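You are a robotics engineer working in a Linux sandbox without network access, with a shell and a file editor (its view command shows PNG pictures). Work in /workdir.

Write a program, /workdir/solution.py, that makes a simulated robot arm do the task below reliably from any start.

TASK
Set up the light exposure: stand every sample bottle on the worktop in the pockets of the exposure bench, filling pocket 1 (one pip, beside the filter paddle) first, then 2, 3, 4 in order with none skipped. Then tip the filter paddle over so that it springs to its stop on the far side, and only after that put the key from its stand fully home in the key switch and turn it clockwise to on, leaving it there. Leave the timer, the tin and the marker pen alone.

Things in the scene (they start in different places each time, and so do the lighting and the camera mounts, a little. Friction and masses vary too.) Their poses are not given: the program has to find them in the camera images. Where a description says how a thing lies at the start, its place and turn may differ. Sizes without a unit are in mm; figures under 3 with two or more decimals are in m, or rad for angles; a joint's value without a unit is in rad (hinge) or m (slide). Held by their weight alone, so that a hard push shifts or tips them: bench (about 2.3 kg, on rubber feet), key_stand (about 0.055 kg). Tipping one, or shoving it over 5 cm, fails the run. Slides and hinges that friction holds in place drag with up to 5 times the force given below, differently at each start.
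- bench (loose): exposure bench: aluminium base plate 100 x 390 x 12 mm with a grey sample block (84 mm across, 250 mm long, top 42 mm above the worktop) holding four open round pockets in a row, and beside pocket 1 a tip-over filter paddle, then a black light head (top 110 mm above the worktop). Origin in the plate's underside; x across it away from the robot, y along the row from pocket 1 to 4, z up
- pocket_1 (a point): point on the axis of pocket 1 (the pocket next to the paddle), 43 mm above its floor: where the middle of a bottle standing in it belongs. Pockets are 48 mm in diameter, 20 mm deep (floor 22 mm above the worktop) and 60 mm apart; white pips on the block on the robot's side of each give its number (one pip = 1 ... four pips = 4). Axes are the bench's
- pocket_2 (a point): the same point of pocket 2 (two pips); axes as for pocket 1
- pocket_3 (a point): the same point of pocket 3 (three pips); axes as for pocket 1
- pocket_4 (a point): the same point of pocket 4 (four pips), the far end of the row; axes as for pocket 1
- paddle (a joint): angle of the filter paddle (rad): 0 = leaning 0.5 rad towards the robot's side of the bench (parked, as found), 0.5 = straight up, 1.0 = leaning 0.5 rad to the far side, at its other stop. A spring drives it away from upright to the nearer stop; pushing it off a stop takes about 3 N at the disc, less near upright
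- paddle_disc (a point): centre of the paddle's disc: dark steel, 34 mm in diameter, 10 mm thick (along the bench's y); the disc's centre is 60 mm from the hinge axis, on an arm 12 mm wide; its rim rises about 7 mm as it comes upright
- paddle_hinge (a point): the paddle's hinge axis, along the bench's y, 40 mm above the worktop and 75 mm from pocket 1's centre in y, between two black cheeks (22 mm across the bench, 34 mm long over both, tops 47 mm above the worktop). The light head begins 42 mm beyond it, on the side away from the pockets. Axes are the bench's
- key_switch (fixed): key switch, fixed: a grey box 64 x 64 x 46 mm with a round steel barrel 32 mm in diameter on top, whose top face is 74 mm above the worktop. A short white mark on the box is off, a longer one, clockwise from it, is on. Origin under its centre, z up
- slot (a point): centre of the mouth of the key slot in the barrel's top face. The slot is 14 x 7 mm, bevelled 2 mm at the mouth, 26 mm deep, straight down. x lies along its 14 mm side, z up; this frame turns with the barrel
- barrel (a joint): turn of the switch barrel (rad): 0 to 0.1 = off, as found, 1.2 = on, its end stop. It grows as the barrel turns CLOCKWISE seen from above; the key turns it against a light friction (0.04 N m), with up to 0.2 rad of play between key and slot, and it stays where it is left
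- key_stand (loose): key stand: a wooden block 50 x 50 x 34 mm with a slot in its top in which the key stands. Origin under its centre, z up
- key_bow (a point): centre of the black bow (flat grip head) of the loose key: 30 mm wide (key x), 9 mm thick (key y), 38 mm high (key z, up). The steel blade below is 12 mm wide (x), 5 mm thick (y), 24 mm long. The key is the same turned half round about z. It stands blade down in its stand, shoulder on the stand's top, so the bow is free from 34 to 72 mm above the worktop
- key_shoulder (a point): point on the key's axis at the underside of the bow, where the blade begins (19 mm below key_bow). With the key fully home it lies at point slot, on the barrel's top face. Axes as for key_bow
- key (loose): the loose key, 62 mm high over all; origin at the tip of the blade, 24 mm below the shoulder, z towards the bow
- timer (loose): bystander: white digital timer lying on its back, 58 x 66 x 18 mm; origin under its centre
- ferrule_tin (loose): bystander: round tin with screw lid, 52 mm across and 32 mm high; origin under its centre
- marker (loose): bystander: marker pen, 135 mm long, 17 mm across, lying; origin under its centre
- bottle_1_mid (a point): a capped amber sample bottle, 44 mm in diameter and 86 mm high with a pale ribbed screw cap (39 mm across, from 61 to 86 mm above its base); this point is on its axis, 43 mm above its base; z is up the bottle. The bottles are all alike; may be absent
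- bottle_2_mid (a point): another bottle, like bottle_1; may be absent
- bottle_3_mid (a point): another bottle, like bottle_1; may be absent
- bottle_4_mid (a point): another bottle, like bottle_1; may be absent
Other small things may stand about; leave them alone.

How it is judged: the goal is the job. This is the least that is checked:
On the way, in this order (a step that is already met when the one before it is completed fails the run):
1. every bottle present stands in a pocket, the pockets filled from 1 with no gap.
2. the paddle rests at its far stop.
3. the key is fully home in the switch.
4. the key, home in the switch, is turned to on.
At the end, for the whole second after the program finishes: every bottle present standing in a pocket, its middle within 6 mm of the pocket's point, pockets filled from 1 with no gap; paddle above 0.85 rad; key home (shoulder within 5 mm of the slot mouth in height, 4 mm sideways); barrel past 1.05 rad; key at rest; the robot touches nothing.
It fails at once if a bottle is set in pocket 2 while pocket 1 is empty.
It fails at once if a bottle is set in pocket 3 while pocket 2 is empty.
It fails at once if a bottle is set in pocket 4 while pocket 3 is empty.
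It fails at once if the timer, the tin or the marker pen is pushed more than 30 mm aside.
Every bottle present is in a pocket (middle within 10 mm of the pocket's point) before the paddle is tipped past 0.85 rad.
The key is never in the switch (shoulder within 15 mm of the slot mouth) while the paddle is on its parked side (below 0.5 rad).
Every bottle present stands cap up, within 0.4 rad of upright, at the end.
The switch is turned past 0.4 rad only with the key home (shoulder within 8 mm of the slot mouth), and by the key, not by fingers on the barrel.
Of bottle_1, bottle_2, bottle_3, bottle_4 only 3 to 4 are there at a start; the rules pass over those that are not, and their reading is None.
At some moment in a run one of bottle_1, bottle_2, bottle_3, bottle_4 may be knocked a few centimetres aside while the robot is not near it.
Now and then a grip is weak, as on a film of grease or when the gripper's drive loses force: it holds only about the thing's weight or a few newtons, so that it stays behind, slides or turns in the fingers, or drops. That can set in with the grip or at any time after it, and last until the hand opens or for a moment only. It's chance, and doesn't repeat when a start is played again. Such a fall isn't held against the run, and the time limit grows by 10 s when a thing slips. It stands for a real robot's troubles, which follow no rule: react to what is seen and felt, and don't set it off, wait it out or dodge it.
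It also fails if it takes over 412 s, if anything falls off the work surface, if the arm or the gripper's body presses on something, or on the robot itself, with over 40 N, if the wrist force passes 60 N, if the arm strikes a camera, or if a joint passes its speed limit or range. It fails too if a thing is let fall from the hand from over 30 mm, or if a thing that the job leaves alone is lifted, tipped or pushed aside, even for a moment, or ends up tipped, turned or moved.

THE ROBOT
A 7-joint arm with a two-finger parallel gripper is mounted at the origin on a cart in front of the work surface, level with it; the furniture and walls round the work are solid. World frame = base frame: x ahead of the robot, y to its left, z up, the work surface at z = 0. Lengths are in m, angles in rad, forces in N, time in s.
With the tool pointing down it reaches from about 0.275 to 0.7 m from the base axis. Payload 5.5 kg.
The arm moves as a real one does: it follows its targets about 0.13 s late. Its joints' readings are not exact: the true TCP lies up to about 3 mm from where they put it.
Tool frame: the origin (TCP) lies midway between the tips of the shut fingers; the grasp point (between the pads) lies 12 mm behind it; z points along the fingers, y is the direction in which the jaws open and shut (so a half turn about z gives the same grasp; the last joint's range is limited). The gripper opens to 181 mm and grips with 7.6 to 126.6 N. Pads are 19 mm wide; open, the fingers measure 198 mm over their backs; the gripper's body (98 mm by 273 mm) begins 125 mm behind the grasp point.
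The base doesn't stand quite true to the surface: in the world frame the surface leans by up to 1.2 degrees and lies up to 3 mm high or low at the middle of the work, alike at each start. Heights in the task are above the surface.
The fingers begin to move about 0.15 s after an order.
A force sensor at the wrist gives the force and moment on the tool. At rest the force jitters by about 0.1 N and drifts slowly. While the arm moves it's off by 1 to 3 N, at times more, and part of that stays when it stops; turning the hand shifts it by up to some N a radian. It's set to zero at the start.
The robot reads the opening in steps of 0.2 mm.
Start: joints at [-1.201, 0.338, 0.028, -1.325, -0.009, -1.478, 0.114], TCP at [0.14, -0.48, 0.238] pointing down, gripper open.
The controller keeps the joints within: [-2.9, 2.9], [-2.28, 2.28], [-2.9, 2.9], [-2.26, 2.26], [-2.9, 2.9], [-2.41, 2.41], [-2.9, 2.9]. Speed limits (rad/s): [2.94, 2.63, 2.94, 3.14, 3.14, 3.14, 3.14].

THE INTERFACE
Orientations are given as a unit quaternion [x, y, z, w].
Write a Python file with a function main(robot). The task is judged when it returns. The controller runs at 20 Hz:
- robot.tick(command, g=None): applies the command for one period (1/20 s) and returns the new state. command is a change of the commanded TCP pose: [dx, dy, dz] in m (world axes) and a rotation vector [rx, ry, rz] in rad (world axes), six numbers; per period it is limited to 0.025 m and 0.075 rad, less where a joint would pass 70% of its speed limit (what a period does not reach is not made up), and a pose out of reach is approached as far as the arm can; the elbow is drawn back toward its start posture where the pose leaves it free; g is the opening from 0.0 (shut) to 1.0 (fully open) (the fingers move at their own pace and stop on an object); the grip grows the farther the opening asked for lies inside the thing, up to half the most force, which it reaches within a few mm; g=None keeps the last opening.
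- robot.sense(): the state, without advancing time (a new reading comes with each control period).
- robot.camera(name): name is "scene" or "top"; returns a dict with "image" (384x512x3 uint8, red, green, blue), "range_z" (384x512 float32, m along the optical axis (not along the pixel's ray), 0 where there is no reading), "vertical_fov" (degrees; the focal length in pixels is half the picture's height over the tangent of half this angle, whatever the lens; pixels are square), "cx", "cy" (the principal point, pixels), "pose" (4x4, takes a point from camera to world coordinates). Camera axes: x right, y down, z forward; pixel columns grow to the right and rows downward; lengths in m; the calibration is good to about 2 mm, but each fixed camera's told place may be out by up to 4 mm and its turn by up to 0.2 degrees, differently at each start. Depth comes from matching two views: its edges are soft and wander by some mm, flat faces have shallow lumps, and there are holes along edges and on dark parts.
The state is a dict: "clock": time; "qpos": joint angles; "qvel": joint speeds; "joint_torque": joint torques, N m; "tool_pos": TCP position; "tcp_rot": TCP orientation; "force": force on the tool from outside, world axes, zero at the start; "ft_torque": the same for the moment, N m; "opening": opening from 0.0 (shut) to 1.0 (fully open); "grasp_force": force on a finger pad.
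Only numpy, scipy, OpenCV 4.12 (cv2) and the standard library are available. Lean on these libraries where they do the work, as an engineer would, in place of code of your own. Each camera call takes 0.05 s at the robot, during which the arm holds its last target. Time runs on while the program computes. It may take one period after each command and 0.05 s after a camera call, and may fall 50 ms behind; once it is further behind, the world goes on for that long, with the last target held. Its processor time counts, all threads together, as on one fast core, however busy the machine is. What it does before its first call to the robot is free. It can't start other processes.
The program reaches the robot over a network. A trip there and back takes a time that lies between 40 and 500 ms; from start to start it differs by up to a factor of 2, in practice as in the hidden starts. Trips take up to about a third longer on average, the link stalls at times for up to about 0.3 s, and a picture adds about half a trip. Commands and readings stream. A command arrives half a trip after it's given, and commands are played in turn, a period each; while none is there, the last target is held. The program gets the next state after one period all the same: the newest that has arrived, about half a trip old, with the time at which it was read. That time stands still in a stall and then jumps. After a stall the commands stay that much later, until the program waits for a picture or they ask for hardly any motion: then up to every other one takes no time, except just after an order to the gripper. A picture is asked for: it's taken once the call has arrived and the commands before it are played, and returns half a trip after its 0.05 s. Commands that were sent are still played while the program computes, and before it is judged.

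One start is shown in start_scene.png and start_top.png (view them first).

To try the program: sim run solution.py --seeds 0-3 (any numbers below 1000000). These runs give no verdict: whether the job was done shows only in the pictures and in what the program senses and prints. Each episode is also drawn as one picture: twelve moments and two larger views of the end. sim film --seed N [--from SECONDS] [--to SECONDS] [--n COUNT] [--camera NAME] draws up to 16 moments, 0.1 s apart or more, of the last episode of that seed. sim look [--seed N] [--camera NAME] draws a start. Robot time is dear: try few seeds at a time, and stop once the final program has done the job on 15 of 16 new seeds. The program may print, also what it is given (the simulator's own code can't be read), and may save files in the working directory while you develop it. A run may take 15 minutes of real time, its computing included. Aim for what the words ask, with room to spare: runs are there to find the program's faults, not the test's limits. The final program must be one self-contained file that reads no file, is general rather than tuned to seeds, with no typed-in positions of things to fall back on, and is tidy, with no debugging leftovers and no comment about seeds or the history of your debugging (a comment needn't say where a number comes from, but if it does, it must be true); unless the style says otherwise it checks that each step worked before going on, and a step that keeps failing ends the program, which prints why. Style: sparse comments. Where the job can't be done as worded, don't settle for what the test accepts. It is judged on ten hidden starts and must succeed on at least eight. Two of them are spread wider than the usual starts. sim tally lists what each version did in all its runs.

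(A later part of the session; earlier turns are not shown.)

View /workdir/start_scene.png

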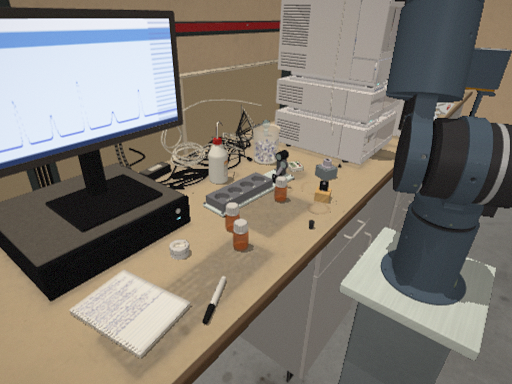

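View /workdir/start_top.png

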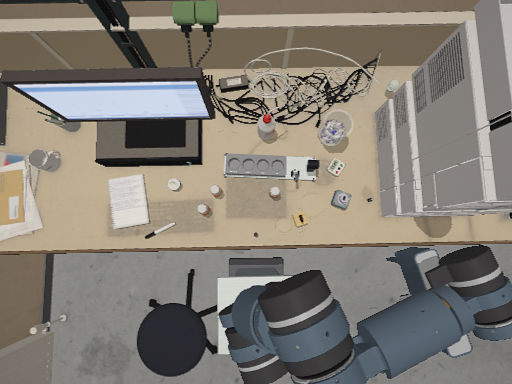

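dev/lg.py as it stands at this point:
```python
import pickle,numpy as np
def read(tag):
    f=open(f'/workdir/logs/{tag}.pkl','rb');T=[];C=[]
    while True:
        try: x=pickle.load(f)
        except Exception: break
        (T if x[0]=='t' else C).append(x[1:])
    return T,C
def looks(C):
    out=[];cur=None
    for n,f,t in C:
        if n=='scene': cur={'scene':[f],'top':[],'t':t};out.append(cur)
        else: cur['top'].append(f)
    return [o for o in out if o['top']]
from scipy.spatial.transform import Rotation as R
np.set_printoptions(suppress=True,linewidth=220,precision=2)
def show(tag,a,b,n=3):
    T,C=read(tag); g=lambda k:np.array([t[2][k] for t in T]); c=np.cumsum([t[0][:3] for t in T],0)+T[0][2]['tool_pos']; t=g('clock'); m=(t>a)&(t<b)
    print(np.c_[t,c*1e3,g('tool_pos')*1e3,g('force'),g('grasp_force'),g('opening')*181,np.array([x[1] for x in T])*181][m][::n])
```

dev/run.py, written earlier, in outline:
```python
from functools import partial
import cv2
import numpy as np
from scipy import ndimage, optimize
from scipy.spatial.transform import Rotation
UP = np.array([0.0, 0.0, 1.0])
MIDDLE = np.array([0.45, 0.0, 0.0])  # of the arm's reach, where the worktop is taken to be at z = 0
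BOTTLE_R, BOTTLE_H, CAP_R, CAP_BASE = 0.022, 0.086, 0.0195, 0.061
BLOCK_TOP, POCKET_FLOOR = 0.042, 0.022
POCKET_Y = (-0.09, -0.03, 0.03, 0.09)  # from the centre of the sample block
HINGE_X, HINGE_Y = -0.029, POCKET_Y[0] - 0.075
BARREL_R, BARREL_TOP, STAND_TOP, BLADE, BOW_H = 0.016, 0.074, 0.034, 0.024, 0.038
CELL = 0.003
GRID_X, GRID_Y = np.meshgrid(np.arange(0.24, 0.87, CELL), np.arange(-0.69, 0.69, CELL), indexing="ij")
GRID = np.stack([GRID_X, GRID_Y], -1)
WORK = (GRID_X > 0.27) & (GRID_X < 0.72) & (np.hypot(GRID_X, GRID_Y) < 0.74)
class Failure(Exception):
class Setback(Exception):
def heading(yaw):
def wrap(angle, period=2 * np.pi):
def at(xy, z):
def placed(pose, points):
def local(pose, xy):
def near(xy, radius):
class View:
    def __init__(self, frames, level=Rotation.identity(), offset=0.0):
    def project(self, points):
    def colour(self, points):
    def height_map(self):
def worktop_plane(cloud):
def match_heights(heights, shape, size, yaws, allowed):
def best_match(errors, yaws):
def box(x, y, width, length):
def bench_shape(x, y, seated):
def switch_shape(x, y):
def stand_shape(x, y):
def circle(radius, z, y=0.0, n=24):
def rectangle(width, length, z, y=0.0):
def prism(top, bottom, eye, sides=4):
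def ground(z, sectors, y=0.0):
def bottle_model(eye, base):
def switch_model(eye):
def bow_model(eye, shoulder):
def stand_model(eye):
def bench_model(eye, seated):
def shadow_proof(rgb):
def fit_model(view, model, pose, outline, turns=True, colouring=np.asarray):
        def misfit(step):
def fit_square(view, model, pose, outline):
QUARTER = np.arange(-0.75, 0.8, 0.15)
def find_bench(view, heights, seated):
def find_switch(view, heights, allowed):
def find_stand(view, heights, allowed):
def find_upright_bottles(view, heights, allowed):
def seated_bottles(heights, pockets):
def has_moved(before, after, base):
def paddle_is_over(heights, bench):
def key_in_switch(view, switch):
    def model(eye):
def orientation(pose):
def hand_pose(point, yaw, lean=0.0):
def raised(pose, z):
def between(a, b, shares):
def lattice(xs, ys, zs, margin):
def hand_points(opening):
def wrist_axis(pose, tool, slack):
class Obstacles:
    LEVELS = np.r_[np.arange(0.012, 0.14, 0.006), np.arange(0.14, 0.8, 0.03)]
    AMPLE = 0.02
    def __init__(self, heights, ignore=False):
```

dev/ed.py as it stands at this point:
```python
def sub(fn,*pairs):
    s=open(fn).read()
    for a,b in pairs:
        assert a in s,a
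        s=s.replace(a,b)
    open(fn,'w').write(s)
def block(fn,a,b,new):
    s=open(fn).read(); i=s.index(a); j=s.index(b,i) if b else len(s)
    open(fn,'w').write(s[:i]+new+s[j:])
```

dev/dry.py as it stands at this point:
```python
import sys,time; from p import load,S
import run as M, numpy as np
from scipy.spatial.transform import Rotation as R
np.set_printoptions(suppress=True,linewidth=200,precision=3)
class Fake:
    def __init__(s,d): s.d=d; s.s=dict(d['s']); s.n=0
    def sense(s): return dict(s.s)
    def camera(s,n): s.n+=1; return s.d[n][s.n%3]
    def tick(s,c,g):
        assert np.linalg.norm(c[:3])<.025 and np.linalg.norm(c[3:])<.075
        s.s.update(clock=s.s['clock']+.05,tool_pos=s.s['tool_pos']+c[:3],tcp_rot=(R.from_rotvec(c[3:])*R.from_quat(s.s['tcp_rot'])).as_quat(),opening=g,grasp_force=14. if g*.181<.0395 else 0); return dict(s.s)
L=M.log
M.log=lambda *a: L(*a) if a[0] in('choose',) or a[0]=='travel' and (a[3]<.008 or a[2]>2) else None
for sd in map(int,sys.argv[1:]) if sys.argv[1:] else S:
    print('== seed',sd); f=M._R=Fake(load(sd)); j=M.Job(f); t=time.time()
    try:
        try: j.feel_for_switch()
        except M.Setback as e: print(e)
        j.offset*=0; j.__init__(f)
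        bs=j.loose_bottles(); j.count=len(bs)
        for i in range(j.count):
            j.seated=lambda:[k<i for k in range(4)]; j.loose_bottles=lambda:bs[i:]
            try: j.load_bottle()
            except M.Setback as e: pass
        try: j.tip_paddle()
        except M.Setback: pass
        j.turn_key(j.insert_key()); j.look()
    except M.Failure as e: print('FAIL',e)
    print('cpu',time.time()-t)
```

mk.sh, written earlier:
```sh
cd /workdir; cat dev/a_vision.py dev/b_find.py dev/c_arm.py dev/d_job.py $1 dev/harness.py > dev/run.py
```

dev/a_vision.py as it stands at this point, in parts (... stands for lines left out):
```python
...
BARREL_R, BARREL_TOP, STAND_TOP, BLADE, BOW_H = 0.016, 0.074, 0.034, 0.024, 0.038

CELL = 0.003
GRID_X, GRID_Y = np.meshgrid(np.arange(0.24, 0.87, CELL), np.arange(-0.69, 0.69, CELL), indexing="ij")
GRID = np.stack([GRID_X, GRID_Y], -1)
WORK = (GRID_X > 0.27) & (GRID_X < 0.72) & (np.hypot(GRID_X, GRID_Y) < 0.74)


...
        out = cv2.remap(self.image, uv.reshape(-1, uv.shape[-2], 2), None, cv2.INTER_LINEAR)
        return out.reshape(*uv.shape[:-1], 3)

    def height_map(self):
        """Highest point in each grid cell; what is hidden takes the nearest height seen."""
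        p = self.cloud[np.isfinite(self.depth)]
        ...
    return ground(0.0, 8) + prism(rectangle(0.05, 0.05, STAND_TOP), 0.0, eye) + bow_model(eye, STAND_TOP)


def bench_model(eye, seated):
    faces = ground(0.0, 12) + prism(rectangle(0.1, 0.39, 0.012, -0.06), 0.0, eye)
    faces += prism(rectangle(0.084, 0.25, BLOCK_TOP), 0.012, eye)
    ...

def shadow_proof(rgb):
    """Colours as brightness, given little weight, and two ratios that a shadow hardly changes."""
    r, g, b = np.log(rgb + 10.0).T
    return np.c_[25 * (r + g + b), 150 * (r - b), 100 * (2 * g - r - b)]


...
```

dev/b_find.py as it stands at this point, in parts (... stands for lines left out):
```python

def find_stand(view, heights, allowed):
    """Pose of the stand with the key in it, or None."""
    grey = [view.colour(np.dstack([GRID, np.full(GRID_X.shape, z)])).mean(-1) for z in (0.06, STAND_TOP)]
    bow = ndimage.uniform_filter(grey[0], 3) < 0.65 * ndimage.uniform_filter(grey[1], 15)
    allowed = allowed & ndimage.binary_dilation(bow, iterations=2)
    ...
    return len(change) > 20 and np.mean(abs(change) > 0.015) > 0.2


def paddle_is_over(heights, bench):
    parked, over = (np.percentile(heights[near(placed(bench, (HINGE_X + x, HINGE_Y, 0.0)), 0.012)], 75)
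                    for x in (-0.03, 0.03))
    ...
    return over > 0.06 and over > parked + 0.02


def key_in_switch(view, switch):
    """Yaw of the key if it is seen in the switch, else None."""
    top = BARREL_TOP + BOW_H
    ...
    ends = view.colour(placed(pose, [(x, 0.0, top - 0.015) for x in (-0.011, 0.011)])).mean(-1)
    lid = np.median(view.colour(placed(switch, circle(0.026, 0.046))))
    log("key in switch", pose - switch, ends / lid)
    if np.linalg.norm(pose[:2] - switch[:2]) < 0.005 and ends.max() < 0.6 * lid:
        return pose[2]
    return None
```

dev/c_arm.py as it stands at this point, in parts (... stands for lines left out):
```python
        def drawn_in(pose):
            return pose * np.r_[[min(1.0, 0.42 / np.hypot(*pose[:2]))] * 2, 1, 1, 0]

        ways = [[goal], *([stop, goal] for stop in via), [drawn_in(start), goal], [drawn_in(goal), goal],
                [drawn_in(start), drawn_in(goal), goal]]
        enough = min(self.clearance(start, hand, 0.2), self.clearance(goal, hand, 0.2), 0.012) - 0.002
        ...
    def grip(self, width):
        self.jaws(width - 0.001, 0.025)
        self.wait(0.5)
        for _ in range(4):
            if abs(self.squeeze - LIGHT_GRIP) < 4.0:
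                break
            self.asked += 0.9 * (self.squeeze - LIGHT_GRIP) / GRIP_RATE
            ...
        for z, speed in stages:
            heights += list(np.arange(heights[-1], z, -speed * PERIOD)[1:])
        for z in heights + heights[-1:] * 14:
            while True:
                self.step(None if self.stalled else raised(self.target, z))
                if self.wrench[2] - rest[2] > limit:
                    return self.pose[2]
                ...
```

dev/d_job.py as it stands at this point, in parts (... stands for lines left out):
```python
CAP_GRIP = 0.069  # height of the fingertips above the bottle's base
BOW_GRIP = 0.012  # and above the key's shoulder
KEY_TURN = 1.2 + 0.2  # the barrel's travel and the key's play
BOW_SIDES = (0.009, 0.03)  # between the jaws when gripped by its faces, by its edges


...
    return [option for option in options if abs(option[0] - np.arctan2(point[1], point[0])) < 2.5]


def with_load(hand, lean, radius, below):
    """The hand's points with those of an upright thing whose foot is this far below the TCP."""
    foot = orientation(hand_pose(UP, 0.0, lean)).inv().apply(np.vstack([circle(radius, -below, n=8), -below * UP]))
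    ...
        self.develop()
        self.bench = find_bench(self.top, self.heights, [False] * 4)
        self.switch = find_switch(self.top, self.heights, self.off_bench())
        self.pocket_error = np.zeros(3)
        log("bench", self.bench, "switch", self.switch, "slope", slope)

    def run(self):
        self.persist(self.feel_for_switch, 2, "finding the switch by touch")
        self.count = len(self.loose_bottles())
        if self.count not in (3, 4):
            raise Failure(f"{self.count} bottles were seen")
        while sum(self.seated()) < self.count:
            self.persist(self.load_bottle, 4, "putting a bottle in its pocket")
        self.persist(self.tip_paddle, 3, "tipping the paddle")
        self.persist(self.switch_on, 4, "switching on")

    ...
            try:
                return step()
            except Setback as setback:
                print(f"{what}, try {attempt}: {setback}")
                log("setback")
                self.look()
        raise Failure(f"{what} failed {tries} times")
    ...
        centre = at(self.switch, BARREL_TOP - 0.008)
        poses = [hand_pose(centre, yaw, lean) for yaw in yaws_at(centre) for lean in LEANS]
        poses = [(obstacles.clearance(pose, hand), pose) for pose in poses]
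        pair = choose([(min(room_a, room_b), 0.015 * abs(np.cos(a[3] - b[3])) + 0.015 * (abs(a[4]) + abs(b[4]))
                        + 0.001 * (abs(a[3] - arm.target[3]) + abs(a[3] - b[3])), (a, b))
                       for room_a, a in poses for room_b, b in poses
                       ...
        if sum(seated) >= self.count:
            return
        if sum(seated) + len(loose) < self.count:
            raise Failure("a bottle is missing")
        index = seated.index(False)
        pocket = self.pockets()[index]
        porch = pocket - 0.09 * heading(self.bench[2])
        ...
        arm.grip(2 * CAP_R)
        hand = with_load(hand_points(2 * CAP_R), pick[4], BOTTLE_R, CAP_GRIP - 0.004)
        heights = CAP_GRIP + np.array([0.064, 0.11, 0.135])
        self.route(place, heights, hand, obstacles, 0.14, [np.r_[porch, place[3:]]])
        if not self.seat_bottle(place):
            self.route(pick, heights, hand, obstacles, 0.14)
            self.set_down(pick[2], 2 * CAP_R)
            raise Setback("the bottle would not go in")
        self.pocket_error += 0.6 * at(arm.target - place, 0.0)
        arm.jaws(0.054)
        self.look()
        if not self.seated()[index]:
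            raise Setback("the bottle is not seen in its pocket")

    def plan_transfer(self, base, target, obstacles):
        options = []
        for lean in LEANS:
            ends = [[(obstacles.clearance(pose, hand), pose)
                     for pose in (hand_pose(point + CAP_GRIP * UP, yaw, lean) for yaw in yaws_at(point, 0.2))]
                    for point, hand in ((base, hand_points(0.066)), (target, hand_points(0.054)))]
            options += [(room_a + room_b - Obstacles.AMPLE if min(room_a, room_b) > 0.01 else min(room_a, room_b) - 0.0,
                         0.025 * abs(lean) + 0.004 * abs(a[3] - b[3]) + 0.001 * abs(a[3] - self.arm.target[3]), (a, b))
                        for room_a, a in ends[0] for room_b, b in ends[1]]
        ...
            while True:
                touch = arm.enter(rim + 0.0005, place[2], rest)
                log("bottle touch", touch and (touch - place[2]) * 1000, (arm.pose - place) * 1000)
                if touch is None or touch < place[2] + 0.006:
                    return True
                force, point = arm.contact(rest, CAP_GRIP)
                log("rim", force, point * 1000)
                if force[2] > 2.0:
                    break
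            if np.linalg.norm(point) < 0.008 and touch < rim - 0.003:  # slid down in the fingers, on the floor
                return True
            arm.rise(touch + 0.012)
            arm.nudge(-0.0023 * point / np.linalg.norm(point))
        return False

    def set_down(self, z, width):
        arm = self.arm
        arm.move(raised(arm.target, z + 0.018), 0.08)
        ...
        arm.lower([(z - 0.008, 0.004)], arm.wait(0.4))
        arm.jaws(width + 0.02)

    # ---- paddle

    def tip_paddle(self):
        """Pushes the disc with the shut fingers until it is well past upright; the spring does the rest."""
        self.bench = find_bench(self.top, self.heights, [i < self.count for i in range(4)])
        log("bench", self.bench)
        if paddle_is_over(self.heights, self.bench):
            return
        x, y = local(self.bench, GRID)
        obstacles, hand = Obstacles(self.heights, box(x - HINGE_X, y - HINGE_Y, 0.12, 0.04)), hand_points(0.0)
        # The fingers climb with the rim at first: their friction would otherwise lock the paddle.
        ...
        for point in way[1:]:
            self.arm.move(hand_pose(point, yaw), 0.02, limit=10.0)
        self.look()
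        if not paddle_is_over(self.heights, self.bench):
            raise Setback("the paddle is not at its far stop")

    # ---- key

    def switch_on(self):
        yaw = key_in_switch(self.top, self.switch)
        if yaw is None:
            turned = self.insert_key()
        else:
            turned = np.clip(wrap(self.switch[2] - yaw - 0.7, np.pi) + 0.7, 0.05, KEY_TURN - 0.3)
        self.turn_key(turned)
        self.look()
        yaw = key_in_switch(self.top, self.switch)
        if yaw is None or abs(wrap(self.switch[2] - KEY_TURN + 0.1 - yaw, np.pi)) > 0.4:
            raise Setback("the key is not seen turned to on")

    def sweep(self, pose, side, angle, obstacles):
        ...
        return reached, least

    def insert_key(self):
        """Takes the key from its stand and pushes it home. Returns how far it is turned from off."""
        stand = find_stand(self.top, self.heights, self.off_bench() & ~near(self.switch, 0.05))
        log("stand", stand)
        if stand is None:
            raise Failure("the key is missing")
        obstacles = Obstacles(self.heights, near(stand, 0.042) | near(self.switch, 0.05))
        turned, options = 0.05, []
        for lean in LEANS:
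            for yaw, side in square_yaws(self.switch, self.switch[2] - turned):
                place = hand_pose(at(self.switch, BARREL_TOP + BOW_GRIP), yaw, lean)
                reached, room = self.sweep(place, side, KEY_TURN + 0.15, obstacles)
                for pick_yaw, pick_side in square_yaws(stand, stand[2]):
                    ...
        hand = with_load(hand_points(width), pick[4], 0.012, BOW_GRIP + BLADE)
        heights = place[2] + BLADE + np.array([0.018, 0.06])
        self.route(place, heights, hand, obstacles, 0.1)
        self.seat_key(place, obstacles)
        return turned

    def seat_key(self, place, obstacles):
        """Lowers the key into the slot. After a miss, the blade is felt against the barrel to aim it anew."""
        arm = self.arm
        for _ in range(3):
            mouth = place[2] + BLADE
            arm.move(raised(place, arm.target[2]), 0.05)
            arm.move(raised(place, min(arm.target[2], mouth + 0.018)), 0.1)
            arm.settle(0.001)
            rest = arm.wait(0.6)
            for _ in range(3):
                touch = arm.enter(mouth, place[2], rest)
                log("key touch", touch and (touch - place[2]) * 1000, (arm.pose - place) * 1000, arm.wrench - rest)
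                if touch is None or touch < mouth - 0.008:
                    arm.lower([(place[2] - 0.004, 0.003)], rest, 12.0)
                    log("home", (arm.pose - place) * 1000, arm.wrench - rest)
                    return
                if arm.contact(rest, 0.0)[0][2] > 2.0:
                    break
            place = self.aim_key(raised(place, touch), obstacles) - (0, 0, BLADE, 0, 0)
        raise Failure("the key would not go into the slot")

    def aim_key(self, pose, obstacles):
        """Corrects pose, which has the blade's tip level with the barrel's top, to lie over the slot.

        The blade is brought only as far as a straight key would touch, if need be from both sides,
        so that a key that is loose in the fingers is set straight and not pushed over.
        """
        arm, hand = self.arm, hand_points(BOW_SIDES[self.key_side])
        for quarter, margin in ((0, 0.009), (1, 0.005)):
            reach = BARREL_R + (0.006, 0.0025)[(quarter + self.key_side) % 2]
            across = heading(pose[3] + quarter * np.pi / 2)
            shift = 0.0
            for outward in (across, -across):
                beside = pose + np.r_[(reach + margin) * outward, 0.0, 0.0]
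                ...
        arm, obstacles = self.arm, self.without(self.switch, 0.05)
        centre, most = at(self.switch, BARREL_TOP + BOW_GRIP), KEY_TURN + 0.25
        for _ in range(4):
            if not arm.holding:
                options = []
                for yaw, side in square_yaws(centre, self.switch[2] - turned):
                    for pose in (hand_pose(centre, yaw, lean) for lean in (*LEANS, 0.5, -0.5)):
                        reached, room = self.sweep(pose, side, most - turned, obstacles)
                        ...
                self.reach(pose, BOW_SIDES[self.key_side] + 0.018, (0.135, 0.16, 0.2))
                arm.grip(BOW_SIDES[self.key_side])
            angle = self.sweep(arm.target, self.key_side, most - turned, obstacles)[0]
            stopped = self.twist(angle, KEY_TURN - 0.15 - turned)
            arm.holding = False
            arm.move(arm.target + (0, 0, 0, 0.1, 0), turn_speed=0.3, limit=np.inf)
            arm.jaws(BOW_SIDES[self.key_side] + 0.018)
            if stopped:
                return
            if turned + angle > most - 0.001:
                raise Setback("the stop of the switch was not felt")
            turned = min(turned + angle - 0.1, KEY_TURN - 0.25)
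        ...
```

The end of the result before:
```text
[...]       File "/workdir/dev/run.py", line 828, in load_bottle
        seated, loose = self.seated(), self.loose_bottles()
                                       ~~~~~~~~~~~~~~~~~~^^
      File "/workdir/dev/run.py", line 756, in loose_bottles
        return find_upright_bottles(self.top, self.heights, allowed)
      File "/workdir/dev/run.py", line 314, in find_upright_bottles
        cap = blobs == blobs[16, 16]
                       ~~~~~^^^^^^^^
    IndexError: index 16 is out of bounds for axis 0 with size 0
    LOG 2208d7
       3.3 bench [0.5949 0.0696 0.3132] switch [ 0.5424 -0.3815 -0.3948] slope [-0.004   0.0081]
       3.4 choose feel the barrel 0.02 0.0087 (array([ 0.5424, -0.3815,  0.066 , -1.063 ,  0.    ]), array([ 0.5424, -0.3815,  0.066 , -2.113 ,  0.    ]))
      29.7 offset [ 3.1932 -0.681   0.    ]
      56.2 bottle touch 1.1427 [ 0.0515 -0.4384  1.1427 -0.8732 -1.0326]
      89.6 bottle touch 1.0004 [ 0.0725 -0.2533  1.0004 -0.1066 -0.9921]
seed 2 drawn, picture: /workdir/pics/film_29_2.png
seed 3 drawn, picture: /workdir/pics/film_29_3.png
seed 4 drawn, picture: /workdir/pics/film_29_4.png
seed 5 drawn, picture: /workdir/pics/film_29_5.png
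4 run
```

```bash
cd /workdir/dev; cat > t4.py <<'E'
from lg import *
from run import *
import glob,os
o=[]
for fn in sorted(glob.glob('../logs/*.pkl')):
    tag=os.path.basename(fn)[:6];T,C=read(tag);L=looks(C)
    if len(L)<5: continue
    sl=(View(L[0]['top']).slope+View(L[0]['scene']).slope)/2; lv=Rotation.align_vectors([UP],[np.r_[-sl,1]])[0]
    v=View(L[0]['top'],lv);b=find_bench(v,v.height_map(),[False]*4);r=[];im=[]
    for l in L[:1]+L[-4:]:
        v=View(l['top'],lv)
        g=lambda x,y,z=.1:v.colour(placed(b,[(HINGE_X+x+d,HINGE_Y+y,z) for d in(-.008,0,.008)])).mean()
        r.append([g(.029,0)/min(g(.029,.016),g(.029,-.016)),g(.029,0)/max(g(.029,.016),g(.029,-.016)),paddle_is_over.__code__ and np.percentile(v.height_map()[near(placed(b,(HINGE_X+.03,HINGE_Y,0)),.012)],75)*10])
        u,w=v.project(placed(b,(HINGE_X,HINGE_Y,.08))).astype(int);im.append(cv2.resize(v.image[w-18:w+18,u-18:u+18,::-1].astype('u1'),None,fx=5,fy=5,interpolation=2))
    print(tag,np.array(r).round(2).tolist());o.append(np.vstack([im[0],im[-1]]))
cv2.imwrite('m.png',np.hstack(o))
E
python3 t4.py
```

View /workdir/dev/m.png

```text
310d2d [[1.0399999618530273, 1.0099999904632568, 0.18000000715255737], [1.0399999618530273, 1.0099999904632568, 0.1899999976158142], [1.0399999618530273, 1.0099999904632568, 0.15000000596046448], [0.4699999988079071, 0.46000000834465027, 0.8700000047683716], [0.47999998927116394, 0.46000000834465027, 0.8700000047683716]]
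322147 [[1.0, 1.0, 0.18000000715255737], [0.9599999785423279, 0.8100000023841858, 0.5199999809265137], [0.9599999785423279, 0.8100000023841858, 0.5799999833106995], [0.9599999785423279, 0.8100000023841858, 0.550000011920929], [0.9599999785423279, 0.8100000023841858, 0.5299999713897705]]
568a7d [[1.0, 1.0, 0.12999999523162842], [1.0, 1.0, 0.15000000596046448], [1.0, 1.0, 0.12999999523162842], [1.0, 1.0, 0.17000000178813934], [0.4399999976158142, 0.4399999976158142, 0.8700000047683716]]
9624ba [[1.5800000429153442, 1.0099999904632568, 0.1599999964237213], [1.5800000429153442, 1.0099999904632568, 0.17000000178813934], [1.590000033378601, 1.0099999904632568, 0.14000000059604645], [0.6700000166893005, 0.41999998688697815, 0.8399999737739563], [0.6800000071525574, 0.41999998688697815, 0.8799999952316284]]
a74b63 [[1.0, 1.0, 0.12999999523162842], [1.0, 1.0, 0.1599999964237213], [1.0, 1.0, 0.12999999523162842], [0.4300000071525574, 0.4300000071525574, 0.7400000095367432], [0.4300000071525574, 0.4300000071525574, 0.75]]
b9e98a [[1.0800000429153442, 1.0, 0.14000000059604645], [1.0800000429153442, 1.0, 0.1599999964237213], [1.0800000429153442, 1.0, 0.14000000059604645], [1.0800000429153442, 1.0, 0.15000000596046448], [1.0800000429153442, 1.0099999904632568, 0.30000001192092896]]
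da0cc0 [[0.9900000095367432, 0.8899999856948853, 0.17000000178813934], [0.9900000095367432, 0.8899999856948853, 0.17000000178813934], [0.9900000095367432, 0.8899999856948853, 0.1899999976158142], [0.8399999737739563, 0.75, 0.8399999737739563], [0.8500000238418579, 0.7599999904632568, 0.8500000238418579]]
dafe7e [[1.0, 1.0, 0.18000000715255737], [1.0, 1.0, 0.1899999976158142], [1.0, 1.0, 0.20000000298023224], [0.4300000071525574, 0.41999998688697815, 0.6800000071525574], [0.4300000071525574, 0.41999998688697815, 0.7099999785423279]]
fa0747 [[1.0, 1.0, 0.12999999523162842], [1.0, 1.0, 0.14000000059604645], [1.0, 1.0, 0.15000000596046448], [0.44999998807907104, 0.44999998807907104, 0.8500000238418579], [0.44999998807907104, 0.44999998807907104, 0.8799999952316284]]
Traceback (most recent call last):
  File "/workdir/dev/t4.py", line 6, in <module>
    tag=os.path.basename(fn)[:6];T,C=read(tag);L=looks(C)
                                                 ~~~~~^^^
  File "/workdir/dev/lg.py", line 13, in looks
    else: cur['top'].append(f)
          ~~~^^^^^^^
TypeError: 'NoneType' object is not subscriptable
```

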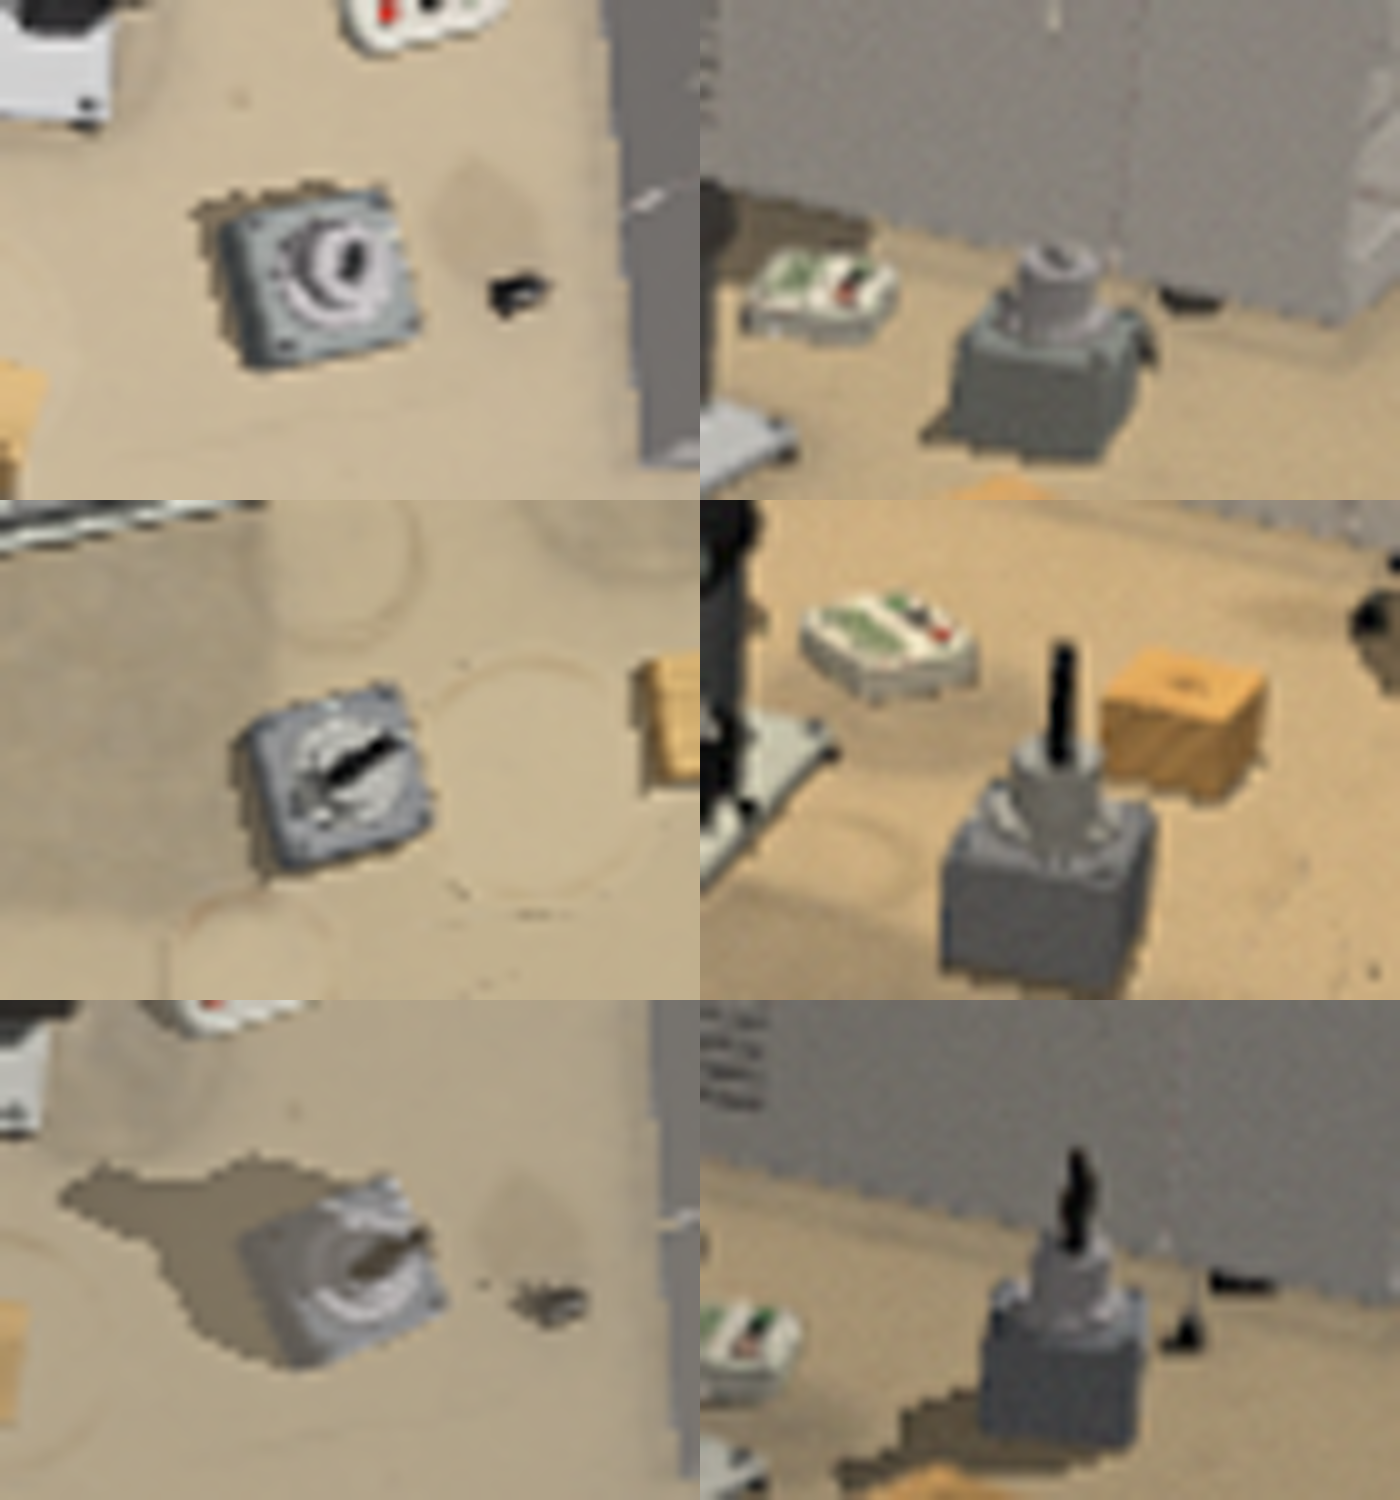

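```bash
cd /workdir; python3 - <<'E'
import sys; sys.path.insert(0,'dev')
from ed import *
sub('dev/a_vision.py',("np.arange(0.24, 0.87, CELL)","np.arange(0.21, 0.87, CELL)"),("(GRID_X < 0.72) & (np.hypot","(abs(GRID_Y) < 0.6) & (np.hypot"),
("def bench_model(",'''def lying_key_model(eye):
    """Origin at the middle of the bow, x from the blade to the bow."""
    blade = rectangle(BLADE, 0.012, 0.006) - ((BOW_H + BLADE) / 2, 0.0, 0.0)
    return ground(0.0, 4) + [blade, rectangle(BOW_H, 0.03, 0.007)]


def bench_model('''),
("r, g, b = np.log(rgb + 10.0).T\n    return np.c_[25 * (r + g + b), 150 * (r - b), 100 * (2 * g - r - b)]","r, g, b = np.moveaxis(np.log(rgb + 10.0), -1, 0)\n    return np.stack([25 * (r + g + b), 150 * (r - b), 100 * (2 * g - r - b)], -1)"),
("    def height_map(self):",'''    def plan(self, z):
        """The picture laid on the grid at height z."""
        return self.colour(np.dstack([GRID, np.full(GRID_X.shape, z)]))

    def height_map(self):'''))
sub('dev/b_find.py',("view.colour(np.dstack([GRID, np.full(GRID_X.shape, z)])).mean(-1)","view.plan(z).mean(-1)"),
("< 0.005 and ends.max() < 0.6 * lid","< 0.006 and ends.max() < 0.72 * lid"))
block('dev/b_find.py',"def paddle_is_over","def key_in_switch",'''def paddle_is_over(view, heights, bench):
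    """The disc shows at the far stop by its height, or as a dark strip over the bright plate."""
    parked, over = (np.percentile(heights[near(placed(bench, (HINGE_X + x, HINGE_Y, 0.0)), 0.012)], 75)
                    for x in (-0.03, 0.03))
    left, disc, right = (view.colour(placed(bench, [(HINGE_X + x, HINGE_Y + y, 0.1) for x in (0.021, 0.037)])).mean()
                         for y in (0.016, 0.0, -0.016))
    log("paddle", parked, over, disc / min(left, right))
    return parked < 0.05 and (over > 0.06 or disc < 0.7 * min(left, right))


''')
open('dev/b_find.py','a').write('''

def tilted_axis(yaw, tilt):
    return np.sin(tilt) * heading(yaw) + np.cos(tilt) * UP


def find_fallen_bottle(view, heights, bare, allowed):
    """Middle, heading (base to cap) and tilt of a bottle that lies or leans on the bare heights, or None."""
    new = ndimage.binary_opening(allowed & (ndimage.uniform_filter(heights - bare, 3) > 0.018), iterations=3)
    blobs = ndimage.label(new)[0]
    sizes = np.bincount(blobs.ravel()) * CELL ** 2
    sizes[0] = 0.0
    if sizes.max() < 0.0008:
        return None
    blob = blobs == sizes.argmax()
    i, j = np.rint(ndimage.center_of_mass(blob)).astype(int)
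    window = np.s_[max(i - 22, 0):i + 23, max(j - 22, 0):j + 23]
    columns = np.dstack([GRID[window], np.zeros(blob[window].shape)])[:, :, None] + np.outer(np.arange(0, 0.14, 0.002), UP)

    def misfit(p):
        offset, axis = columns - p[:3], tilted_axis(*p[3:])
        along = offset @ axis
        across = np.sqrt(abs(np.einsum("ijkl,ijkl->ijk", offset, offset) - along ** 2))
        solid = np.clip(0.5 - np.maximum(across - BOTTLE_R, abs(along) - BOTTLE_H / 2) / CELL, 0.0, 1.0)
        top = np.maximum.accumulate(solid[..., ::-1], -1).sum(-1) * 0.002
        return (ndimage.gaussian_filter(np.maximum(top, bare[window]), 1.0) - heights[window])[allowed[window]]

    peak = np.percentile(heights[blob], 90)
    fits = [optimize.least_squares(misfit, (*GRID[i, j], peak - drop, yaw, tilt), x_scale=(1, 1, 1, 30, 30), max_nfev=10)
            for tilt, drop, yaws in ((np.pi / 2, BOTTLE_R, (0, 1, 2)), (0.6, 0.042, (0, 1.6, 3.1, 4.7))) for yaw in yaws]
    fit = min(fits, key=lambda result: result.cost).x
    middle, axis = fit[:3], tilted_axis(*fit[3:])
    axis = axis if axis[2] > 0 else -axis
    if axis[2] < 0.6:
        side = np.cross(axis, UP) / np.linalg.norm(axis[:2])
        arc = np.array([BOTTLE_R * (np.cos(a) * np.cross(side, axis) + np.sin(a) * side) for a in np.linspace(-1, 1, 9)])
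        amber = [shadow_proof(view.colour(middle + s * axis + arc))[:, 1].mean() for s in (0.029, -0.029)]
        log("amber", amber)
        axis = axis if amber[0] < amber[1] else -axis
    return middle, np.arctan2(axis[1], axis[0]), np.arccos(axis[2])


def find_lying_key(view, heights, before, allowed):
    """Pose of the key's bow if it lies flat on the worktop where nothing lay in the view before, else None."""
    change = ndimage.uniform_filter(shadow_proof(view.plan(0.007)) - shadow_proof(before.plan(0.007)), (9, 9, 1))
    score = np.where(allowed & (ndimage.uniform_filter(heights, 7) < 0.018), -change[..., 0] - change[..., 1], 0.0)
    xy = GRID[np.unravel_index(score.argmax(), score.shape)]
    log("lying key", xy, score.max())
    if score.max() < 55:
        return None
    fits = [fit_model(view, lying_key_model, (*xy, yaw), circle(0.048, 0.007), colouring=shadow_proof)
            for yaw in np.arange(12) * np.pi / 6]
    log("fits", np.array([[*f[0], f[1]] for f in fits]).T)
    return min(fits, key=lambda fit: fit[1])[0]
''')
sub('dev/c_arm.py',("ways = [[goal], *([stop, goal] for stop in via),","ways = [*([stop, goal] for stop in via), [goal],"))
sub('dev/d_job.py',
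("        if not paddle_is_over(self.heights, self.bench):","        if not paddle_is_over(self.top, self.heights, self.bench):"),
("        if paddle_is_over(self.heights, self.bench):\n            return\n",""),
("""        self.count = len(self.loose_bottles())
        if self.count not in (3, 4):
            raise Failure(f"{self.count} bottles were seen")
""","""        bottles = self.loose_bottles()
        self.count = len(bottles)
        if self.count not in (3, 4):
            raise Failure(f"{self.count} bottles were seen")
        self.bare = np.where(np.any([near(bottle, 0.04) for bottle in bottles], 0), 0.0, self.heights)
"""),
("""            raise Failure("a bottle is missing")
""","""            return self.stand_bottle_up(loose)
"""),
("self.persist(self.load_bottle, 4,","self.persist(self.load_bottle, 5,"),
("""        self.pocket_error = np.zeros(3)
""","""        self.pocket_error = np.zeros(3)
        self.before_key = None
"""),
("""        self.route(place, heights, hand, obstacles, 0.14, [np.r_[porch, place[3:]]])
        if not self.seat_bottle(place):
            self.route(pick, heights, hand, obstacles, 0.14)
            self.set_down(pick[2], 2 * CAP_R)
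            raise Setback("the bottle would not go in")
""","""        try:
            self.route(place, heights, hand, obstacles, 0.14, [np.r_[porch, place[3:]]])
            self.seat_bottle(place)
        except Setback:
            if arm.holding:
                self.route(pick, heights, hand, obstacles, 0.14)
                self.set_down(pick, 2 * CAP_R)
            raise
"""),
("""                if touch is None or touch < place[2] + 0.006:
                    return True
""","""                if touch is None or touch < place[2] + 0.006:
                    return
"""),("on the floor\n                return True","on the floor\n                return"),
("""np.linalg.norm(point))
        return False
""","""np.linalg.norm(point))
        raise Setback("the bottle would not go in")
"""),
("""            while True:
                touch = arm.enter(rim""","""            for _ in range(4):
                touch = arm.enter(rim"""),
("[(room_a + room_b - Obstacles.AMPLE if min(room_a, room_b) > 0.01 else min(room_a, room_b) - 0.0,","[(min(room_a, room_b),"),
("""        yaw = key_in_switch(self.top, self.switch)
        if yaw is None:
            turned = self.insert_key()
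""","""        yaw = self.before_key and key_in_switch(self.top, self.switch)
        self.before_key = self.before_key or self.top
        if yaw is None:
            turned = self.insert_key()
"""),
("""        if stand is None:
            raise Failure("the key is missing")
""","""        if stand is None:
            return self.insert_fallen_key()
"""),
("turned, options = 0.05, []","options = []"),("self.switch[2] - turned):\n                place","self.switch[2] - SLOT_OFF):\n                place"),
("""        self.seat_key(place, obstacles)
        return turned
""","""        self.seat_key(place, obstacles)

    def insert_fallen_key(self):
        \"\"\"Picks the key off the worktop by the edges of its bow, leaning, and swings it upright into the slot.\"\"\"
        bow = find_lying_key(self.top, self.heights, self.before_key, WORK)
        if bow is None:
            raise Setback("the key is not seen in its stand, in the switch or flat on the worktop")
        obstacles = Obstacles(self.heights, near(bow, 0.03) | near(self.switch, 0.05) | (self.heights < 0.016))
        width, shoulder = BOW_SIDES[1], placed(bow, (-BOW_H / 2, 0.0, BOW_SIDES[0] / 2))
        options = []
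        for lean in (0.55, 0.7, 0.85, 1.0):
            corner = 0.0095 * np.sin(lean)  # the pad's lowest corner is this far below the TCP
            for pick, upright in righting_grips(at(placed(bow, (-0.003, 0.0, 0.0)), corner), bow[2], lean, np.pi / 2):
                room = obstacles.clearance(raised(pick, pick[2] + 0.018), hand_points(width + 0.02))
                grip = orientation(pick).inv().apply(pick[:3] - shoulder)
                for yaw, side in square_yaws(self.switch, self.switch[2] - SLOT_OFF):
                    place = hand_pose(at(self.switch, BARREL_TOP), yaw, upright)
                    place[:3] += orientation(place).apply(grip)
                    if side == 1:
                        options.append((min(room, obstacles.clearance(place, hand_points(width + 0.018))),
                                        0.01 * abs(lean - 0.8), (pick, place)))
        pick, place = choose(options, "pick up the fallen key")
        arm, self.key_side = self.arm, 1
        self.reach(raised(pick, pick[2] + 0.008), width + 0.02)
        if arm.lower([(pick[2] - 0.007, 0.0007)], arm.wait(0.5), 2.0) is None:
            raise Setback("the worktop was not felt")
        arm.rise(arm.pose[2] + 0.0015)
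        arm.wait(1.0)
        arm.grip(width)
        arm.hold(FIRM_GRIP)
        self.route(place, (0.17, 0.22), hand_points(width), obstacles, 0.12)
        arm.hold(LIGHT_GRIP)
        self.seat_key(place, obstacles)
        arm.jaws(width + 0.018)
"""),
("""            turned = self.insert_key()
""","""            self.insert_key()
            turned = SLOT_OFF
"""),("+ 0.7, 0.05, KEY_TURN","+ 0.7, SLOT_OFF, KEY_TURN"),
('pushes it home. Returns how far it is turned from off."""','pushes it home."""'),
("BOW_SIDES = (","SLOT_OFF = 0.05  # the barrel's likely turn as found\nBOW_SIDES = ("),
("def with_load(",'''def righting_grips(point, yaw, lean, tilt):
    """For a thing tilted towards yaw: the hand poses with this lean, and the lean that then stands it upright."""
    return [(hand_pose(point, hand_yaw, sign * lean), sign * (lean - tilt))
            for hand_yaw, side in square_yaws(point, yaw) if side == 0
            for sign in [np.sign(np.cos(hand_yaw - yaw))]]


def with_load('''),
("""            if not arm.holding:
                options = []""","""            if arm.holding:
                arm.rise(arm.pose[2] + 0.0015)
            else:
                options = []"""),
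("""                print(f"{what}, try {attempt}: {setback}")
""","""                if self.arm.holding:
                    raise Failure(f"{what}: {setback}") from None
                print(f"{what}, try {attempt}: {setback}")
"""),
("            if stopped:\n                return\n","            if stopped:\n                return\n"),
("""            stopped = self.twist(angle, KEY_TURN - 0.15 - turned)
""","""            stopped = self.twist(angle, KEY_TURN - 0.15 - turned)
"""))
block('dev/d_job.py',"    def set_down","    # ---- paddle",'''    def set_down(self, pose, width):
        arm = self.arm
        arm.move(raised(pose, pose[2] + 0.02), 0.08)
        arm.settle()
        arm.lower([(pose[2] - 0.015, 0.004)], arm.wait(0.4))
        arm.jaws(width + 0.02, 0.02)

    def stand_bottle_up(self, loose):
        """Picks up a fallen bottle with the hand leaning one way, and stands it on a free spot leaning the other."""
        allowed = GRID_X > 0.26
        for bottle in [*loose, *self.pockets()[self.seated()]]:
            allowed = allowed & ~near(bottle, 0.033)
        fallen = find_fallen_bottle(self.top, self.heights, self.bare, allowed & (self.bare < 0.06))
        log("fallen", fallen)
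        if fallen is None:
            raise Setback("a bottle is missing")
        middle, yaw, tilt = fallen
        x, y = local((*middle[:2], yaw), GRID)
        obstacles = Obstacles(np.where(box(x, y, 0.06 + 0.05 * np.sin(tilt), 0.064) & allowed, self.bare, self.heights))
        along = 0.0 if tilt > 0.9 else 0.03
        width = 2 * (CAP_R if along else BOTTLE_R)
        held, hand = middle + along * tilted_axis(yaw, tilt), hand_points(width + 0.022)
        room = cv2.distanceTransform((ndimage.uniform_filter(self.heights, 3) < 0.009).astype(np.uint8), cv2.DIST_L2, 5)
        free = np.where(WORK & (GRID_X > 0.36) & (GRID_X < 0.55) & (abs(GRID_Y) < 0.3), room * CELL, 0.0)
        spots = []
        while len(spots) < 5 and free.max() > 0.035:
            spots.append(GRID[np.unravel_index(free.argmax(), free.shape)])
            free[near(spots[-1], 0.06)] = 0.0

        def gripping(pose):
            return pose + np.r_[0.007 * orientation(pose).apply(UP), 0.0, 0.0]

        options = []
        for share in (0.2, 0.35, 0.5, 0.65, 0.8):
            for pick, upright in righting_grips(held, yaw, share * tilt, tilt):
                pick = gripping(pick)
                room = obstacles.clearance(raised(pick, max(pick[2], 0.03)), hand)
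                places = [gripping(hand_pose(at(spot, BOTTLE_H / 2 + along), turn, upright))
                          for spot in spots for turn in yaws_at(spot, 0.4) if room > -0.003]
                options += [(min(room, obstacles.clearance(place, hand)),
                             0.02 * abs(share - 0.5) + 0.002 * abs(place[3] - pick[3]), (pick, place)) for place in places]
        pick, place = choose(options, "pick up the fallen bottle")
        self.reach(pick, width + 0.022)
        self.arm.grip(width)
        self.route(place, (0.17, 0.22), hand_points(width), obstacles, 0.12)
        self.set_down(place, width)
        self.look()

''')
sub('dev/d_job.py',("""        while sum(self.seated()) < self.count:
            self.persist(self.load_bottle, 5, "putting a bottle in its pocket")
""","""        for _ in range(self.count + 3):
            self.persist(self.load_bottle, 4, "putting a bottle in its pocket")
        if sum(self.seated()[:self.count]) < self.count:
            raise Failure("the pockets could not be filled")
"""))
E
cat > dev/exp4.py <<'E'

# test: topple the first bottle and lay the key flat, as a slip would
_run=Job.persist
def _persist(self,step,tries,what):
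    arm=self.arm
    if step==self.load_bottle and not hasattr(self,'_t'):
        self._t=1; self.look(); bs=self.loose_bottles()
        opts=[]
        for b in bs:
            ob=self.without(b,.035)
            for a in np.arange(0,6.28,.4):
                pts=np.array([at(b,.02)+s*heading(a) for s in(-.04,.03,.06,.09,.12)])
                opts.append((min(ob.around(pts).min(),pts[:,0].min()-.31,.05)+.001*np.sin(5*a+self.bench[2]*50),b,a))
        r,b,a=max(opts,key=lambda o:o[0]); log('topple',b,a,r)
        y=wrap(a,np.pi); self.reach(hand_pose(at(b,.072)-.045*heading(a),y),0.0); arm.move(hand_pose(at(b,.072)+.025*heading(a),y),.03); arm.wait(1); self.look()
    if step==self.switch_on and not hasattr(self,'_k'):
        self._k=1; self.before_key=self.top
        st=find_stand(self.top,self.heights,self.off_bench()&~near(self.switch,.05))
        room=cv2.distanceTransform((ndimage.uniform_filter(self.heights,3)<.009).astype(np.uint8),cv2.DIST_L2,5)*((GRID_X>.37)&(GRID_X<.5)&(GRID_Y>-.33)&(GRID_Y<.1))
        xy=GRID[np.unravel_index(room.argmax(),room.shape)]
        self.reach(hand_pose(at(st,.046),st[2]-1.57),.054); arm.grip(.03); arm.rise(.15); y=wrap(self.bench[2]*40,np.pi)
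        arm.move(hand_pose(at(xy,.15),y,.0)); arm.move(hand_pose(at(xy,.052),y,.4),.1); arm.wait(1); arm.jaws(.06); self.look()
    return _run(self,step,tries,what)
Job.persist=_persist
E
sh dev/mk.sh dev/exp4.py; (cd dev; python3 dry.py 7 2>&1 | tail -3);  sim run dev/run.py --seeds 7,10 2>&1 | grep -v 'moved?\|travel\|   bottle \[\|choose move a b\|grip 0.038'
```

```text
    angle = self.sweep(arm.target, self.key_side, most - turned, obstacles)[0]
                                                  ~~~~~^~~~~~~~
TypeError: unsupported operand type(s) for -: 'float' and 'NoneType'
seed 7: ran (251.05 s, 6.27 s of it while the program computed)
  peaks (forces smoothed over 0.04 s; joint_speed as a share of its limit): {'wrist_N': 27.01, 'joint_speed': 0.37}
  printed:
    numpy/_core/fromnumeric.py:3860: RuntimeWarning: Mean of empty slice.
      return _methods._mean(a, axis=axis, dtype=dtype,
    numpy/_core/_methods.py:144: RuntimeWarning: invalid value encountered in scalar divide
      ret = ret.dtype.type(ret / rcount)
    LOG b503c7
       3.9 bench [0.5695 0.1722 0.3119] switch [ 0.388  -0.271   0.2658] slope [-0.002   0.0083]
       4.0 choose feel the barrel 0.02 0.0026 (array([ 0.388 , -0.271 ,  0.066 , -1.3597,  0.    ]), array([ 0.388 , -0.271 ,  0.066 , -2.8597,  0.    ]))
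      31.4 offset [-1.0791 -0.541   0.    ]
      37.2 topple [0.4715 0.0832 0.    ] 4.8 0.0509
      80.5 bottle touch 0.685 [ 0.0327 -0.371   0.685  -0.2362 -1.1369]
     115.5 bottle touch 0.5634 [ 0.1322 -0.6842  0.5634 -0.5503 -1.4829]
     152.9 bottle touch 0.4243 [ 0.0709 -0.2691  0.4243 -0.1402 -1.0687]
     192.1 bottle touch 0.5798 [ 0.0123 -0.3044  0.5798  0.0022 -0.9811]
     202.0 bench [0.5686 0.1712 0.3131]
     202.0 choose tip the paddle 0.02 0.0011 0.3131
     221.3 paddle 0.0077 0.0758 0.3612
     232.0 grip 0.0299 13.94 0.0296
     249.0 key in switch [ 0.0005 -0.0113 -0.076 ] [1.018  1.1337]
     249.2 stand None
     249.2 lying key [ 0.459 -0.096] 85.7923
     249.5 fits [[ 0.4613  0.461   0.4603  0.4596  0.4609  0.4608  0.4611  0.4607  0.4603  0.4601  0.4608  0.4613]
     [-0.0957 -0.0952 -0.0956 -0.0948 -0.0956 -0.0957 -0.0959 -0.095  -0.0956 -0.0949 -0.0952 -0.096 ]
     [-0.2091  0.463   0.991   1.6664  2.0498  2.8631  2.9079  3.5894  4.1328  4.7655  5.2405  6.0517]
     [28.8812 58.7859 58.6723 57.199  61.6666 38.146  37.5787 58.3522 58.7838 58.2083 61.797  28.7928]]
    Stopped: there is no room for the hand to pick up the fallen key
seed 10: stopped at 412.01 s: out of time (412.01 s, 6.19 s of it while the program computed)
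  peaks (forces smoothed over 0.04 s; joint_speed as a share of its limit): {'wrist_N': 30.72, 'joint_speed': 0.37}
  printed:
    LOG b9e98a
       4.1 bench [ 0.653  -0.0067 -0.171 ] switch [ 0.437  -0.0571  0.2765] slope [-0.004   0.0099]
       4.2 choose feel the barrel 0.02 0.0026 (array([ 0.437 , -0.0571,  0.066 , -1.3299,  0.    ]), array([ 0.437 , -0.0571,  0.066 ,  0.1701,  0.    ]))
      33.9 offset [ 0.656  -1.1584  0.    ]
      40.9 topple [ 0.4522 -0.1707  0.    ] 0.8 0.0408
      83.0 bottle touch 0.8836 [ 0.0252 -0.3145  0.8836 -0.1063 -1.0167]
     117.3 bottle touch 1.0164 [ 0.0396 -0.299   1.0164  0.1209 -1.0625]
     148.3 bottle touch 21.1987 [-0.0043 -0.3265 21.1987 -0.2283 -0.7553]
     149.0 rim [-0.0938 -0.4495  0.2541] [-154.2153   74.9112    0.    ]
     155.9 bottle touch 1.6075 [ 0.0279 -0.3064  1.6075 -0.0728 -1.0432]
     165.1 bench [ 0.6537 -0.0084 -0.171 ]
     165.1 choose tip the paddle 0.02 0.0006 -0.171
     182.8 paddle 0.003 0.0857 0.4572
     192.3 grip 0.0299 14.6306 0.0296
     209.7 key in switch [ 0.0091 -0.0044  1.0058] [1.112  1.2336]
     209.9 stand None
     209.9 lying key [0.414 0.093] 56.0177
     210.1 fits [[ 0.4141  0.4155  0.4155  0.4135  0.4164  0.4165  0.4145  0.4145  0.4158  0.4134  0.4166  0.4168]
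     [ 0.0909  0.0923  0.0909  0.0905  0.0902  0.0902  0.0906  0.0918  0.0917  0.0908  0.0901  0.0898]
     [-0.0334  0.6227  1.1133  1.5311  2.3386  2.346   3.1245  3.7462  4.2181  4.6633  5.4791  5.4759]
     [46.7548 44.7934 42.3352 47.3657 29.9885 30.0036 46.886  45.3865 42.6821 46.5865 17.7615 17.5487]]
     210.1 choose pick up the fallen key 0.0119 0.002 (array([ 0.4147,  0.092 ,  0.008 , -0.8073,  1.    ]), array([ 0.4369, -0.0549,  0.09  , -1.3443, -0.5708]))
     218.5 UNSETTLED [ 1.1136  0.0214  1.5804 14.8658  2.4273]
     227.5 grip 0.0274 2.1882 0.0273
    switching on, try 1: the grip did not take
     228.5 setback
     236.5 key in switch [ 0.0095 -0.0041  1.0038] [1.1219 1.2189]
     236.8 stand None
     236.8 lying key [0.414 0.096] 56.589
     237.0 fits [[ 0.4142  0.4157  0.4163  0.4175  0.4184  0.4184  0.4144  0.4172  0.4168  0.4167  0.4183  0.4186]
     [ 0.0949  0.0938  0.0943  0.0922  0.0921  0.0922  0.095   0.0942  0.0935  0.0941  0.0919  0.0918]
     [-0.0302  0.6012  0.9956  1.3273  2.3421  2.3555  3.1119  3.7954  4.1096  4.6766  5.4989  5.5011]
     [46.8102 40.6105 41.5195 43.0778 29.1386 29.2004 47.1617 41.1776 41.0709 44.3797 17.9399 18.2173]]
     237.1 choose pick up the fallen key 0.0149 0.002 (array([ 0.4162,  0.094 ,  0.008 , -0.7843,  1.    ]), array([ 0.4369, -0.0549,  0.09  , -1.3443, -0.5708]))
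     245.3 UNSETTLED [1.2343 0.8232 0.7815 3.6725 0.0555]
     254.5 grip 0.0281 8.6753 0.0279
     266.7 key touch 27.1617 [ 0.0034 -0.4741 27.1617  0.1827 -1.5211] [ 0.631   0.759   4.115  -0.5659 -0.1676  0.0104]
     301.0 aim [-0.2246  0.9745 -0.    ] 0.0
     313.7 aim [0.9745 0.2246 0.    ] [-0.1469 -0.0338 -0.    ]
     321.6 key touch 23.853 [ 0.2371  0.0026 23.853  -0.4556 -0.8097] [-0.6155  0.014   4.1042 -0.5991  0.0551 -0.1065]
     356.1 aim [-0.2246  0.9745 -0.    ] 0.0
     368.9 aim [0.9745 0.2246 0.    ] [-0.3275 -0.0755 -0.    ]
     376.8 key touch 24.0129 [ 0.0879 -0.1012 24.0129  0.2235 -0.9536] [-1.0191 -0.125   3.8121 -0.5083  0.0579 -0.0834]
     411.3 aim [-0.2246  0.9745 -0.    ] 0.0
seed 7 drawn, picture: /workdir/pics/film_31_7.png
seed 10 drawn, picture: /workdir/pics/film_31_10.png
2 run
```

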